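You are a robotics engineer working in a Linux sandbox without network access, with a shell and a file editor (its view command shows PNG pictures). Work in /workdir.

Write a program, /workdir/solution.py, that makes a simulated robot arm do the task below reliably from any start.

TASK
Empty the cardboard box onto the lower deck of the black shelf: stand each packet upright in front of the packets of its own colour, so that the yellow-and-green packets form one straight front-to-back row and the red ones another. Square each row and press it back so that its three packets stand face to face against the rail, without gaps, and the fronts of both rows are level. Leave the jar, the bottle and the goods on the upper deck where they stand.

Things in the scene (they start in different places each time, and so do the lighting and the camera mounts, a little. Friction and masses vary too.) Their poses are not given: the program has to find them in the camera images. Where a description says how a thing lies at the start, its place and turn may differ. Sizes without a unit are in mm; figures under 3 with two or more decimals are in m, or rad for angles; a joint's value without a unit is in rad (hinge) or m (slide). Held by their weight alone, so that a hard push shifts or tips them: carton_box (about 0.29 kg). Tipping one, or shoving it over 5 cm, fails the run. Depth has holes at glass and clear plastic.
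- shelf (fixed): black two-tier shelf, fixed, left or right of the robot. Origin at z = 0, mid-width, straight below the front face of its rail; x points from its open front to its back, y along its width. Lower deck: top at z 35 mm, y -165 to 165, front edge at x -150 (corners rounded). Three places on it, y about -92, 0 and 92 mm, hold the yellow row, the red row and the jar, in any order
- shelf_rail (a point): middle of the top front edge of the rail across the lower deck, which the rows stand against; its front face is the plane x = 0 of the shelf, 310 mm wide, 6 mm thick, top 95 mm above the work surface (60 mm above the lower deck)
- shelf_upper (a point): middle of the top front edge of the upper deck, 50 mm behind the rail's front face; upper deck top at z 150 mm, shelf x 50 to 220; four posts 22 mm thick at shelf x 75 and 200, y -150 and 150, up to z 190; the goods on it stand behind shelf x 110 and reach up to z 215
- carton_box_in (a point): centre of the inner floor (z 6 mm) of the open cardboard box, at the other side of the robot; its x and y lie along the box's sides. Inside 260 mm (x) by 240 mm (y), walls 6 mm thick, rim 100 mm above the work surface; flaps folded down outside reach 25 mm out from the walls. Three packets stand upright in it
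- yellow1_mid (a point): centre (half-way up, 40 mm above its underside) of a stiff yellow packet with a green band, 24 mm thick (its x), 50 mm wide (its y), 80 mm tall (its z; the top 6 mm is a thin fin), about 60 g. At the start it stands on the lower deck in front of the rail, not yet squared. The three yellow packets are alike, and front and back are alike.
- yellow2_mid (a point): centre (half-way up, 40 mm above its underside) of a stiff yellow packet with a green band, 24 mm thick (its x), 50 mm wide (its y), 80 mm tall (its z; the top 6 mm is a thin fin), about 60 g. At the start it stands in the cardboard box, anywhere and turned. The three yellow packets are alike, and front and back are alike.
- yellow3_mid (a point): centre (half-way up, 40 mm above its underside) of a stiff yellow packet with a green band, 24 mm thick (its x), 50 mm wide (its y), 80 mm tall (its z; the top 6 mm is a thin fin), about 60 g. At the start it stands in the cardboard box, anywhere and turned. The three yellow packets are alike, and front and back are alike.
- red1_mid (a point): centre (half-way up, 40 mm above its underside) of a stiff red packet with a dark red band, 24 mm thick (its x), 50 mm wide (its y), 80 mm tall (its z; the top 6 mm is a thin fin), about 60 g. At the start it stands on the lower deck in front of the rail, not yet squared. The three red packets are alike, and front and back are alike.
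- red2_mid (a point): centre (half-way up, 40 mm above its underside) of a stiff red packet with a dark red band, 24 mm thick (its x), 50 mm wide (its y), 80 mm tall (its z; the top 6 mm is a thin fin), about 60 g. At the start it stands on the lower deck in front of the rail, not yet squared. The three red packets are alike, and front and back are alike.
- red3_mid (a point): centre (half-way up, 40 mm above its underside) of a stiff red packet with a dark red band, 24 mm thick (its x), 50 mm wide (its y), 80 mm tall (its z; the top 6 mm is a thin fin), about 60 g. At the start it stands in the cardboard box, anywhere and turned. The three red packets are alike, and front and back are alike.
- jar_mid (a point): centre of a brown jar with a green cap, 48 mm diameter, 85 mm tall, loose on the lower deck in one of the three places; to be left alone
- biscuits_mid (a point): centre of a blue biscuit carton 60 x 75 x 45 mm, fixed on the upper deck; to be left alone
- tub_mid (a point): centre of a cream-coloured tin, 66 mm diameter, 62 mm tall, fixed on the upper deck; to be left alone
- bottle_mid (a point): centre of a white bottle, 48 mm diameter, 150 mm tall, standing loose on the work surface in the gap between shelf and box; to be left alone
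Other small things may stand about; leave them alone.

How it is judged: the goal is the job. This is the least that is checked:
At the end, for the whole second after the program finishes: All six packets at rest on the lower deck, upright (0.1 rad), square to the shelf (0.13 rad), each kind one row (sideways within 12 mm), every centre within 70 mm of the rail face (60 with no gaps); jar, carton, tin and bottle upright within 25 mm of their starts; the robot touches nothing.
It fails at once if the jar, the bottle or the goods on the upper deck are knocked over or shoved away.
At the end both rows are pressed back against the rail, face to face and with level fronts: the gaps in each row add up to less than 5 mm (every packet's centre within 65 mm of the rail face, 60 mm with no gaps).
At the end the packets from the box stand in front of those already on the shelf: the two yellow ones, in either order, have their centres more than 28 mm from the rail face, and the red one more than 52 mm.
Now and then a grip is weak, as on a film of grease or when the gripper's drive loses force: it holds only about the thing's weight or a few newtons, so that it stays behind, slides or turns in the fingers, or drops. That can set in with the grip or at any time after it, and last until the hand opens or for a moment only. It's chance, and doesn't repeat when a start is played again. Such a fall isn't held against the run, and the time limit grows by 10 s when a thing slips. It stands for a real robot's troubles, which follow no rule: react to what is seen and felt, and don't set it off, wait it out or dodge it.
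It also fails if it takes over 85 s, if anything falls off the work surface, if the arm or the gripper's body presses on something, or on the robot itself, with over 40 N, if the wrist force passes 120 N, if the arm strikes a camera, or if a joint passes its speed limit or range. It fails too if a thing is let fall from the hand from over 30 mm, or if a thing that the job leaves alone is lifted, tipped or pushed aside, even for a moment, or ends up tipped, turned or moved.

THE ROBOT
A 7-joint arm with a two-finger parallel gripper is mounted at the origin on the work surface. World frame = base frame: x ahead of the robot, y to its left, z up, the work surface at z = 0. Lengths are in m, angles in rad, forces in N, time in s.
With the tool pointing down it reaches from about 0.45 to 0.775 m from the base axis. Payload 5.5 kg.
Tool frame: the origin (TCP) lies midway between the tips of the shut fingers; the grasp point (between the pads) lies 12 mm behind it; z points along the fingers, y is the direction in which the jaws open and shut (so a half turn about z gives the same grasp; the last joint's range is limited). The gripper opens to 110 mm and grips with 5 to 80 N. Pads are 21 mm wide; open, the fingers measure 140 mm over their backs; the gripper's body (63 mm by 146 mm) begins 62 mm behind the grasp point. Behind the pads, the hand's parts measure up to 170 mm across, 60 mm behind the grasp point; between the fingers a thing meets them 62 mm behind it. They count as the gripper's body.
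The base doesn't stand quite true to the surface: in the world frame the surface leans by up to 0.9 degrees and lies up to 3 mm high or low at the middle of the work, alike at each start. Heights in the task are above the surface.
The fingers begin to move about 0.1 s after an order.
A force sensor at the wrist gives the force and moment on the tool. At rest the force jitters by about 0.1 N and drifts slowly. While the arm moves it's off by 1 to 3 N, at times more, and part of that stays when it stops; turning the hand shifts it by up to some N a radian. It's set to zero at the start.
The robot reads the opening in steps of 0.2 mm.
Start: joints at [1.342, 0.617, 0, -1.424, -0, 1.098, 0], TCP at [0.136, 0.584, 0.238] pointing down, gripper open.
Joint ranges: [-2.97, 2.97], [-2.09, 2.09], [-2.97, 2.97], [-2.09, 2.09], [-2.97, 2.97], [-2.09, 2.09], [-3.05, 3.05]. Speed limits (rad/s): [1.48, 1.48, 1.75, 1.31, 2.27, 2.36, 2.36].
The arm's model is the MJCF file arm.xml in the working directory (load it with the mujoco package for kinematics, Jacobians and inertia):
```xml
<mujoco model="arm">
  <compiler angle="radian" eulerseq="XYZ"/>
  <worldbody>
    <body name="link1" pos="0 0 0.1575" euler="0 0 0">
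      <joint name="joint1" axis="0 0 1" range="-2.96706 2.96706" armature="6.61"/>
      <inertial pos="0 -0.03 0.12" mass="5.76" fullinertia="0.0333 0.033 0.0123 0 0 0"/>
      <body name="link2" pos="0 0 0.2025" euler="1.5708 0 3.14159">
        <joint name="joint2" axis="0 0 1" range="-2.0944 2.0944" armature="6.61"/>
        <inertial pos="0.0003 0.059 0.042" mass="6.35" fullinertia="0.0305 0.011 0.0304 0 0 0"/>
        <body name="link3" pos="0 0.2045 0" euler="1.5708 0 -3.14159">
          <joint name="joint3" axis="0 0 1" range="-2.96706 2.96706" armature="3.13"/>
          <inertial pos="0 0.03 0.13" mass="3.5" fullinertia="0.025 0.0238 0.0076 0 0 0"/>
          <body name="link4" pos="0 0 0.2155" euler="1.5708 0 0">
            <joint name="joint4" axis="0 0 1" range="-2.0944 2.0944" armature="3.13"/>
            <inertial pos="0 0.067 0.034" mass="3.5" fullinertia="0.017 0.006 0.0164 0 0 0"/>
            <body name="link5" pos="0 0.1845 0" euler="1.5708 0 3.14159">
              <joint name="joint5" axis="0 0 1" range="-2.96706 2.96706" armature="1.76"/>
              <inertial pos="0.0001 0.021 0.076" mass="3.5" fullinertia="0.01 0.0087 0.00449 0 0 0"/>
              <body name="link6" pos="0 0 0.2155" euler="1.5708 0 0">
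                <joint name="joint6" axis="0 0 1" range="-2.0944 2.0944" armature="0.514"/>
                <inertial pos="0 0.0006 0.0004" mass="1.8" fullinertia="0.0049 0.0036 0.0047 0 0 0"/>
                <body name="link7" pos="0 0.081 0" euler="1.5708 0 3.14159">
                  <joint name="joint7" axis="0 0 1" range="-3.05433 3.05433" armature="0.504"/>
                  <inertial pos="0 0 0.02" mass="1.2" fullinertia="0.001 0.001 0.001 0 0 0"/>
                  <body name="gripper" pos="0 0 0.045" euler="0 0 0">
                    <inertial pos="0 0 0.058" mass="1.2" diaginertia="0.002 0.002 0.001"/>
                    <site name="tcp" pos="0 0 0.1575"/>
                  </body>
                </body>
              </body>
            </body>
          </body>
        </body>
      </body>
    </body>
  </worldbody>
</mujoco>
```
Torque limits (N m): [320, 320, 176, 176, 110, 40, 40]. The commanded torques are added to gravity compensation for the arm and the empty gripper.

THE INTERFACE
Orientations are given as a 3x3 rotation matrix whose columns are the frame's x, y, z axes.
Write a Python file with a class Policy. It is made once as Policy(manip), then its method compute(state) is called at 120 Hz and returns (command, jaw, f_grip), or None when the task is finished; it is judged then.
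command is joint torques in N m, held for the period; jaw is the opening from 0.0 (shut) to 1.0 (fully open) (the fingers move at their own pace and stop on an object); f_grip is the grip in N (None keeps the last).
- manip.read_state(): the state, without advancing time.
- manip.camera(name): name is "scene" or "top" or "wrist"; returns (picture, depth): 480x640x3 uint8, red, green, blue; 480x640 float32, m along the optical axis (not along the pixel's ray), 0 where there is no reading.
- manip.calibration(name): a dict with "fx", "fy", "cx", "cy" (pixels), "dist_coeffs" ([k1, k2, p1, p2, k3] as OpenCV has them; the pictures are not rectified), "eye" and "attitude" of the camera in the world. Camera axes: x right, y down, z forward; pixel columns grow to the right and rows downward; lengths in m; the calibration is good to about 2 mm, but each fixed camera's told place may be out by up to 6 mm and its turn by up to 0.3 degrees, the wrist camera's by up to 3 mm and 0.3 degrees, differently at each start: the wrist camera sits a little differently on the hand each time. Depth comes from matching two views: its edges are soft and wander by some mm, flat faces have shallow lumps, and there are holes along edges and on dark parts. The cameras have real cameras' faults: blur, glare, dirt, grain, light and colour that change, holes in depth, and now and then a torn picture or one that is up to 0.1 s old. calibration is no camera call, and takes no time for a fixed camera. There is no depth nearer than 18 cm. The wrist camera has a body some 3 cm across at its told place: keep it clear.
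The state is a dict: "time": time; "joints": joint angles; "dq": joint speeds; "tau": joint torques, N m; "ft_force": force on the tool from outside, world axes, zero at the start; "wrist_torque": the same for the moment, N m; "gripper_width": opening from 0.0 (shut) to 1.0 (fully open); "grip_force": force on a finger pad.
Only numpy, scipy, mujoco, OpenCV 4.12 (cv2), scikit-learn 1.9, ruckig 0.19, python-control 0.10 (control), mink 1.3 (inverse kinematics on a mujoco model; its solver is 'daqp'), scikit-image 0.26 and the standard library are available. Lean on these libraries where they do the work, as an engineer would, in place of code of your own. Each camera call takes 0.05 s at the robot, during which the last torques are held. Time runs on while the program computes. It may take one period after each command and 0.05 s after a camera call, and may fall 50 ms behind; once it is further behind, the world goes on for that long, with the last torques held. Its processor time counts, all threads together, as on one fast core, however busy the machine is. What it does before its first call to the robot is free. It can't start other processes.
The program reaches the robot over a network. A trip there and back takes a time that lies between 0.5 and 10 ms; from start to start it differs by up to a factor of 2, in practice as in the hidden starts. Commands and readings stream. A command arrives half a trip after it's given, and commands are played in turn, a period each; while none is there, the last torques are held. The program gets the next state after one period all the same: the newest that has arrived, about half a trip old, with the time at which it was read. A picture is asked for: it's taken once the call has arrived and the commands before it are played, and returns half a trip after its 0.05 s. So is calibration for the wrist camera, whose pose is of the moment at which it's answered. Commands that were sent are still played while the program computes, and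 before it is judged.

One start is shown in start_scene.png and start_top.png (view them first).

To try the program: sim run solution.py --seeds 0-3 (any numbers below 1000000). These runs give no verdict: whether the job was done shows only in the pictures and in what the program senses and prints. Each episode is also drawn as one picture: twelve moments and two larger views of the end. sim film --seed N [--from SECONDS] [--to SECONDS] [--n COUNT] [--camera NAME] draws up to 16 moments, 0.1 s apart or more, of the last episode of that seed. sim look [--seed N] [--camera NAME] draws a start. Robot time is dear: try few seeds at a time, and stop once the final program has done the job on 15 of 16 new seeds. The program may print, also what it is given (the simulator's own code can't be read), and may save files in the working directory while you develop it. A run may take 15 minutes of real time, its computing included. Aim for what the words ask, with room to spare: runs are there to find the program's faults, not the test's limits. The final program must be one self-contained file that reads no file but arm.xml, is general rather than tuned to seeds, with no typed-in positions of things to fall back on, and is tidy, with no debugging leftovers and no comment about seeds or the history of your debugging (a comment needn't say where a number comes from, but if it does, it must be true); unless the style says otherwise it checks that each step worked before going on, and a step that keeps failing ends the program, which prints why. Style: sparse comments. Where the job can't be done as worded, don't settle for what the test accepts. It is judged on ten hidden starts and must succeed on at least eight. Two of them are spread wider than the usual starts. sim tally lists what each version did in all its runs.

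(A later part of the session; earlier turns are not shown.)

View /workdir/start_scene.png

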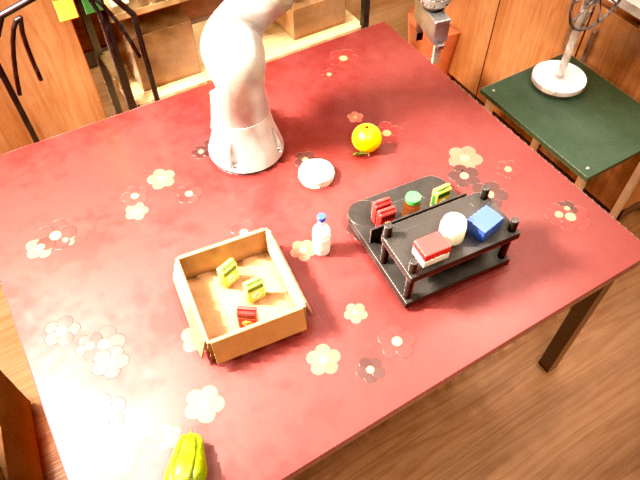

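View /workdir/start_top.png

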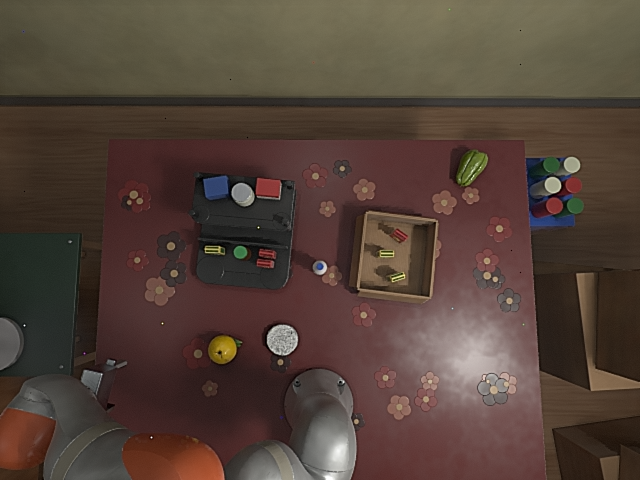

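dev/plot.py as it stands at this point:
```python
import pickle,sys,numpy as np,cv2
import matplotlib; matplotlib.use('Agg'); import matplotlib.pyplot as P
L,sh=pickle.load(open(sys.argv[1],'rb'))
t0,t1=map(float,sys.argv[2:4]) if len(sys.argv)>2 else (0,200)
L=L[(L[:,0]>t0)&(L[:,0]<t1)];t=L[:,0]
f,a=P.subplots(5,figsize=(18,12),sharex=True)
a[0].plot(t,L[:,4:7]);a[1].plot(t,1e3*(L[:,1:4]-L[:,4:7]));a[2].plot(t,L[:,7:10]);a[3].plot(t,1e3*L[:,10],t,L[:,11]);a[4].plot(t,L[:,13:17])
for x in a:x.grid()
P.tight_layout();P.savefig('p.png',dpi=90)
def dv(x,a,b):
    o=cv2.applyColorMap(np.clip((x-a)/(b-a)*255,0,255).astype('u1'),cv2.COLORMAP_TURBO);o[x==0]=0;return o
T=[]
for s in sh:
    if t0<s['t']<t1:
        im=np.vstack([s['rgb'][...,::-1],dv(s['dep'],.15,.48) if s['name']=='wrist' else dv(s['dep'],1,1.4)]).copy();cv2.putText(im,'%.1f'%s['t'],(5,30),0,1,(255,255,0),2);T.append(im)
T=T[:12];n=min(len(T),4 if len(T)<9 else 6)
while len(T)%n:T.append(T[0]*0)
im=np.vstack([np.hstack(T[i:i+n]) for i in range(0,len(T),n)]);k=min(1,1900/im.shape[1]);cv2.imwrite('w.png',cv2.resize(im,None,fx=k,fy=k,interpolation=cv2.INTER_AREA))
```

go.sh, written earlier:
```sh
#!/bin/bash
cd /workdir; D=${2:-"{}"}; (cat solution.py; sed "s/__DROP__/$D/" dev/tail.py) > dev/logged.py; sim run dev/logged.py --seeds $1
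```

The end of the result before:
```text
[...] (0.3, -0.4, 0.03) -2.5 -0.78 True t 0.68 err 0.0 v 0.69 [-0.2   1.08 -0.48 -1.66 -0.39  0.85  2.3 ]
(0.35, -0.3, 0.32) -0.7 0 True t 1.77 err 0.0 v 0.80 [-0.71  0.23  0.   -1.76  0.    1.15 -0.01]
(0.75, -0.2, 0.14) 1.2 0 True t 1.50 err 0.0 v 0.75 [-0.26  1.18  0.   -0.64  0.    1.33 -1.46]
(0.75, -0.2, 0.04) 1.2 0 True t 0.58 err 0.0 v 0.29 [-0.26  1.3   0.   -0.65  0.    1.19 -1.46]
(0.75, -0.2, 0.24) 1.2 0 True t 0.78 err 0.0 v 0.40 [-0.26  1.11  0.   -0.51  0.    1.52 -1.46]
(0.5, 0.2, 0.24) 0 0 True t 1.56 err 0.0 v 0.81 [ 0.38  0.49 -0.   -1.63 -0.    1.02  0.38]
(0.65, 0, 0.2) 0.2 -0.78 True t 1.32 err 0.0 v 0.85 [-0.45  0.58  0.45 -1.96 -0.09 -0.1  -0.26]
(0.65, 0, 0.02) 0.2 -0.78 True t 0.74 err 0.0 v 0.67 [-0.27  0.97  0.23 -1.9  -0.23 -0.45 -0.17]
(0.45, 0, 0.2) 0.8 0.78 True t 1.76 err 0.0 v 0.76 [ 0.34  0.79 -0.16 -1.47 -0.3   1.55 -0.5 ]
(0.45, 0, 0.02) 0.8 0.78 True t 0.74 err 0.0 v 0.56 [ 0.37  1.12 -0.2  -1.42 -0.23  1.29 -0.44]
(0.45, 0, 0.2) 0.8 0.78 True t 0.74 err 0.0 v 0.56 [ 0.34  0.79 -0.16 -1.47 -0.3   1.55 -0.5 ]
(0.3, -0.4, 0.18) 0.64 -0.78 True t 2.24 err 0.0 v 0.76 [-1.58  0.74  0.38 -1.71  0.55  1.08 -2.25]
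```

```bash
cd /workdir; dev/go.sh 4-5; dev/go.sh 8-11 "{1:1.4}"
```

```text
seed 4: ran (35.07 s, 0.95 s of it while the program computed)
  peaks (forces smoothed over 0.04 s; joint_speed as a share of its limit): {'wrist_N': 6.04, 'joint_speed': 0.82}
  printed:
      3.7 s     y (-26.3 0.0 -0.01) | r (-23.5 1.4 0.12) (-56.4 -1.4 0.12)
               held: lean 0.01 slide 0.1
     12.3 s  released a yellow packet in its row
     13.4 s     y (-12.0 -1.2 -0.01) (-36.0 1.2 -0.01) | r (-24.1 1.9 0.12) (-55.9 -1.8 0.12)
               held: lean 0.01 slide 0.1
     22.1 s  released a red packet in its row
     23.2 s     y (-11.2 -0.8 -0.01) (-35.3 0.9 0.03) | r (-11.4 1.6 -0.01) (-35.5 -1.0 -0.01) (-59.4 1.3 -0.01)
               held: lean 0.01 slide 0.1
     32.4 s  released a yellow packet in its row
     33.5 s     y (-11.5 -1.2 -0.01) (-35.6 1.1 0.03) (-59.6 1.4 0.03) | r (-10.7 2.0 -0.01) (-35.7 -1.6 -0.01) (-59.7 0.7 -0.01)
     33.5 s  done: both rows are straight and pressed against the rail
       weak: []
    data/r_557_-261.pkl shift [-1.2  0.3]
seed 5: ran (36.43 s, 0.92 s of it while the program computed)
  peaks (forces smoothed over 0.04 s; joint_speed as a share of its limit): {'wrist_N': 5.86, 'joint_speed': 0.82}
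  printed:
      3.8 s     y (-23.1 0.0 -0.06) | r (-31.7 0.5 0.07) (-63.9 -0.5 -0.02)
               held: lean 0.01 slide 0.1
     12.9 s  released a yellow packet in its row
     14.0 s     y (-11.2 0.0 -0.02) (-35.2 0.9 0.02) | r (-31.8 0.8 0.07) (-64.0 -0.2 -0.02)
     16.0 s     pick red ax1 [ 0.484 -0.386  0.047] up [0. 0. 1.] open 0.068 tilt 0.16
               held: lean -0.02 slide 0.1
     23.8 s  released a red packet in its row
     25.0 s     y (-10.9 0.2 -0.02) (-34.9 1.2 0.02) | r (-10.8 0.6 0.02) (-35.7 -0.9 0.02) (-59.8 1.7 -0.02)
               held: lean -0.00 slide 0.0
     33.8 s  released a yellow packet in its row
     34.9 s     y (-11.5 0.8 -0.02) (-35.5 1.4 -0.02) (-59.5 0.9 -0.02) | r (-11.5 0.6 0.02) (-35.5 0.3 -0.02) (-59.5 1.8 -0.02)
     34.9 s  done: both rows are straight and pressed against the rail
       weak: []
    data/r_478_-356.pkl shift [-3.5  2.1]
seed 4 drawn, picture: /workdir/pics/film_12_4.png
seed 5 drawn, picture: /workdir/pics/film_12_5.png
2 run
seed 8: ran (57.23 s, 1.28 s of it while the program computed)
  peaks (forces smoothed over 0.04 s; joint_speed as a share of its limit): {'wrist_N': 14.76, 'joint_speed': 0.83}
  printed:
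      3.4 s     y (-28.1 0.0 -0.08) | r (-29.3 -0.5 -0.08) (-66.3 0.5 -0.17)
      9.3 s  the packet slipped out of the fingers
     10.6 s     y (-27.8 1.0 -0.08) | r (-29.3 -0.5 -0.08) (-66.4 0.4 -0.17)
     12.0 s     pick yellow ax0 [ 0.462 -0.021  0.034] up [-0.17 -0.99  0.  ] open 0.043 tilt -0.78
     19.6 s  set a yellow packet on the table to grip it anew
               held: lean -0.01 slide 0.1
     28.9 s  released a yellow packet in its row
     30.1 s     y (-11.4 1.6 -0.04) (-35.5 0.4 -0.04) | r (-28.8 -0.1 -0.08) (-65.9 0.9 -0.17)
               held: lean -0.04 slide 0.4
     39.5 s  released a yellow packet in its row
     40.7 s     y (-11.6 0.3 0.01) (-35.6 0.0 0.01) (-59.6 0.8 0.01) | r (-29.3 -1.0 -0.08) (-66.3 0.9 -0.16)
     45.6 s  the grip gave way, so the packet was put back
               held: lean -0.02 slide 5.3
     54.6 s  released a red packet in its row
     55.7 s     y (-11.6 0.9 0.01) (-35.6 0.7 0.01) (-59.6 0.5 0.01) | r (-12.2 -1.6 -0.03) (-36.2 -0.9 0.01) (-59.2 -1.1 0.01)
     55.7 s  done: both rows are straight and pressed against the rail
       weak: [(44.9, 0.3, 7.4), (50.8, 0.1, 6.1)]
    data/r_444_-322.pkl shift [ 0.3 -0.4]
seed 9: ran (62.62 s, 2.26 s of it while the program computed)
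  peaks (forces smoothed over 0.04 s; joint_speed as a share of its limit): {'wrist_N': 13.69, 'joint_speed': 0.74}
  printed:
      4.9 s     y (-23.4 0.0 -0.16) | r (-27.9 -1.7 -0.03) (-61.7 1.7 0.10)
     11.0 s  the packet slipped out of the fingers
     11.8 s     y (-23.2 -0.7 -0.17) | r (-28.7 -2.4 -0.03) (-61.4 1.1 0.05)
               held: lean -0.01 slide 0.1
     21.9 s  released a yellow packet in its row
     23.0 s     y (-11.9 -1.7 -0.03) (-35.9 0.5 0.01) | r (-28.4 -2.0 -0.03) (-61.2 1.5 0.05)
               held: lean 0.00 slide 0.1
     31.9 s  released a yellow packet in its row
     33.0 s     y (-11.6 -1.5 0.01) (-36.6 1.2 0.01) (-59.6 1.0 0.01) | r (-28.2 -2.2 -0.03) (-61.9 1.3 0.05)
     36.9 s  no remaining packet can be gripped
     43.0 s  no remaining packet can be gripped
     49.0 s  no remaining packet can be gripped
     55.2 s  no remaining packet can be gripped
     61.3 s  no remaining packet can be gripped
     61.3 s  stopped: after 5 tries, no remaining packet can be gripped
       weak: [(10.0, 0.1, 6.2), (18.1, 0.1, 5.9)]
    data/r_468_199.pkl shift [-1.2  2. ]
seed 10: ran (88.85 s, 1.77 s of it while the program computed)
  peaks (forces smoothed over 0.04 s; joint_speed as a share of its limit): {'wrist_N': 16.24, 'joint_speed': 0.81}
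  printed:
      3.7 s     y (-29.4 0.0 0.11) | r (-31.7 -1.4 -0.06) (-65.6 1.4 -0.06)
      9.1 s  the packet slipped out of the fingers
      9.7 s     y (-22.2 12.5 0.29) | r (-31.6 -0.8 -0.06) (-65.7 0.9 -0.06) strays 1
      9.7 s     pick yellow ax1 [0.489 0.233 0.047] up [-0.53  0.85 -0.  ] open 0.068 tilt 0.00
     16.8 s  set a yellow packet on the table to grip it anew
     19.9 s     y (-21.3 12.3 0.29) | r (-31.9 -0.8 -0.06) (-65.9 0.9 -0.06)
     22.6 s     pick yellow ax1 [ 0.157 -0.455  0.014] up [ 0.92  0.38 -0.  ] open 0.068 tilt 0.78
     26.9 s  the grip gave way, so the packet was put back
     28.7 s     pick yellow ax1 [ 0.157 -0.454  0.014] up [ 0.92  0.4  -0.  ] open 0.068 tilt 0.78
     35.0 s  set a yellow packet on the table to grip it anew
               held: lean -0.01 slide 0.1
     45.3 s  released a yellow packet in its row
     46.4 s     y (-35.7 0.5 -0.02) | r (-32.0 -1.1 -0.06) (-66.0 1.5 -0.11) strays 1
     46.4 s     pick yellow ax1 [0.568 0.272 0.094] up [0. 0. 1.] open 0.068 tilt -0.30
     53.1 s  set a yellow packet on the table to grip it anew
     56.1 s     y (-35.4 0.6 -0.02) | r (-31.6 -1.0 -0.06) (-65.6 1.7 -0.06)
               held: lean 0.01 slide 0.1
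     66.9 s  released a yellow packet in its row
     68.0 s     y (-11.7 0.5 -0.02) (-35.7 -0.1 -0.02) | r (-32.0 -0.7 -0.06) (-65.9 2.0 -0.06)
               held: lean -0.01 slide 0.1
     76.8 s  released a red packet in its row
     77.9 s     y (-11.6 0.7 -0.02) (-35.6 0.1 -0.02) | r (-12.0 -0.9 -0.02) (-36.0 1.6 -0.02) (-60.0 -1.0 -0.02)
               held: lean 0.01 slide 0.1
       weak: [(25.2, 0.1, 5.1), (47.7, 0.2, 0.1)]
    data/r_575_-265.pkl shift [ 0.9 -2.2]
     86.2 s  released a yellow packet in its row
     87.3 s     y (-11.2 0.4 -0.02) (-36.2 -0.1 -0.02) (-59.2 0.3 -0.02) | r (-11.6 -1.1 -0.02) (-35.7 1.3 0.03) (-59.6 -1.3 -0.02)
     87.3 s  done: both rows are straight and pressed against the rail
       weak: [(25.2, 0.1, 5.1), (47.7, 0.2, 0.1)]
    data/r_575_-265.pkl shift [ 0.9 -2.2]
seed 11: ran (64.17 s, 1.34 s of it while the program computed)
  peaks (forces smoothed over 0.04 s; joint_speed as a share of its limit): {'wrist_N': 8.99, 'joint_speed': 0.81}
  printed:
      3.6 s     y (-29.9 0.0 0.04) | r (-30.3 0.9 0.04) (-66.5 -0.9 0.00)
      9.5 s  the packet slipped out of the fingers
     10.2 s     y (-30.4 -0.3 0.05) | r (-29.7 0.6 0.05) (-66.9 -1.1 0.00) strays 1
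     10.2 s     pick red ax1 [0.345 0.156 0.048] up [-0.78  0.63  0.  ] open 0.068 tilt 0.30
     17.7 s  set a red packet on the table to grip it anew
     21.1 s     y (-30.5 0.3 0.05) | r (-29.6 0.2 0.05) (-66.8 -0.5 0.00)
     24.1 s     pick red ax1 [ 0.082 -0.473  0.014] up [ 0.98  0.2  -0.02] open 0.068 tilt 0.78
     30.5 s  set a red packet on the table to grip it anew
               held: lean -0.03 slide 0.2
     41.2 s  released a red packet in its row
     42.2 s     y (-30.6 0.6 0.05) | r (-11.1 -0.3 0.00) (-36.1 -1.3 0.00) (-60.1 0.7 -0.04)
               held: lean -0.03 slide 0.3
     51.4 s  released a yellow packet in its row
     52.5 s     y (-11.6 0.0 0.00) (-35.6 1.0 0.00) | r (-11.8 0.2 0.00) (-35.8 -0.9 0.00) (-59.8 1.0 0.00)
               held: lean -0.02 slide 0.2
     61.5 s  released a yellow packet in its row
     62.6 s     y (-11.9 0.3 0.00) (-35.9 0.3 0.00) (-59.9 0.2 0.00) | r (-11.1 0.2 0.00) (-36.1 -0.9 0.00) (-60.1 1.1 0.00)
     62.6 s  done: both rows are straight and pressed against the rail
       weak: [(56.3, 4.9, 21.1)]
    data/r_483_-248.pkl shift [2.  2.3]
seed 8 drawn, picture: /workdir/pics/film_16_8.png
seed 9 drawn, picture: /workdir/pics/film_16_9.png
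seed 10 drawn, picture: /workdir/pics/film_16_10.png
seed 11 drawn, picture: /workdir/pics/film_16_11.png
4 run
```

```bash
cd /workdir; python dev/plot.py data/r_468_199.pkl 10 43; cp w.png w2.png; python dev/plot.py data/r_575_-265.pkl 8 57
```

View /workdir/w2.png

View /workdir/w.png

View /workdir/p.png

View /workdir/pics/film_16_9.png

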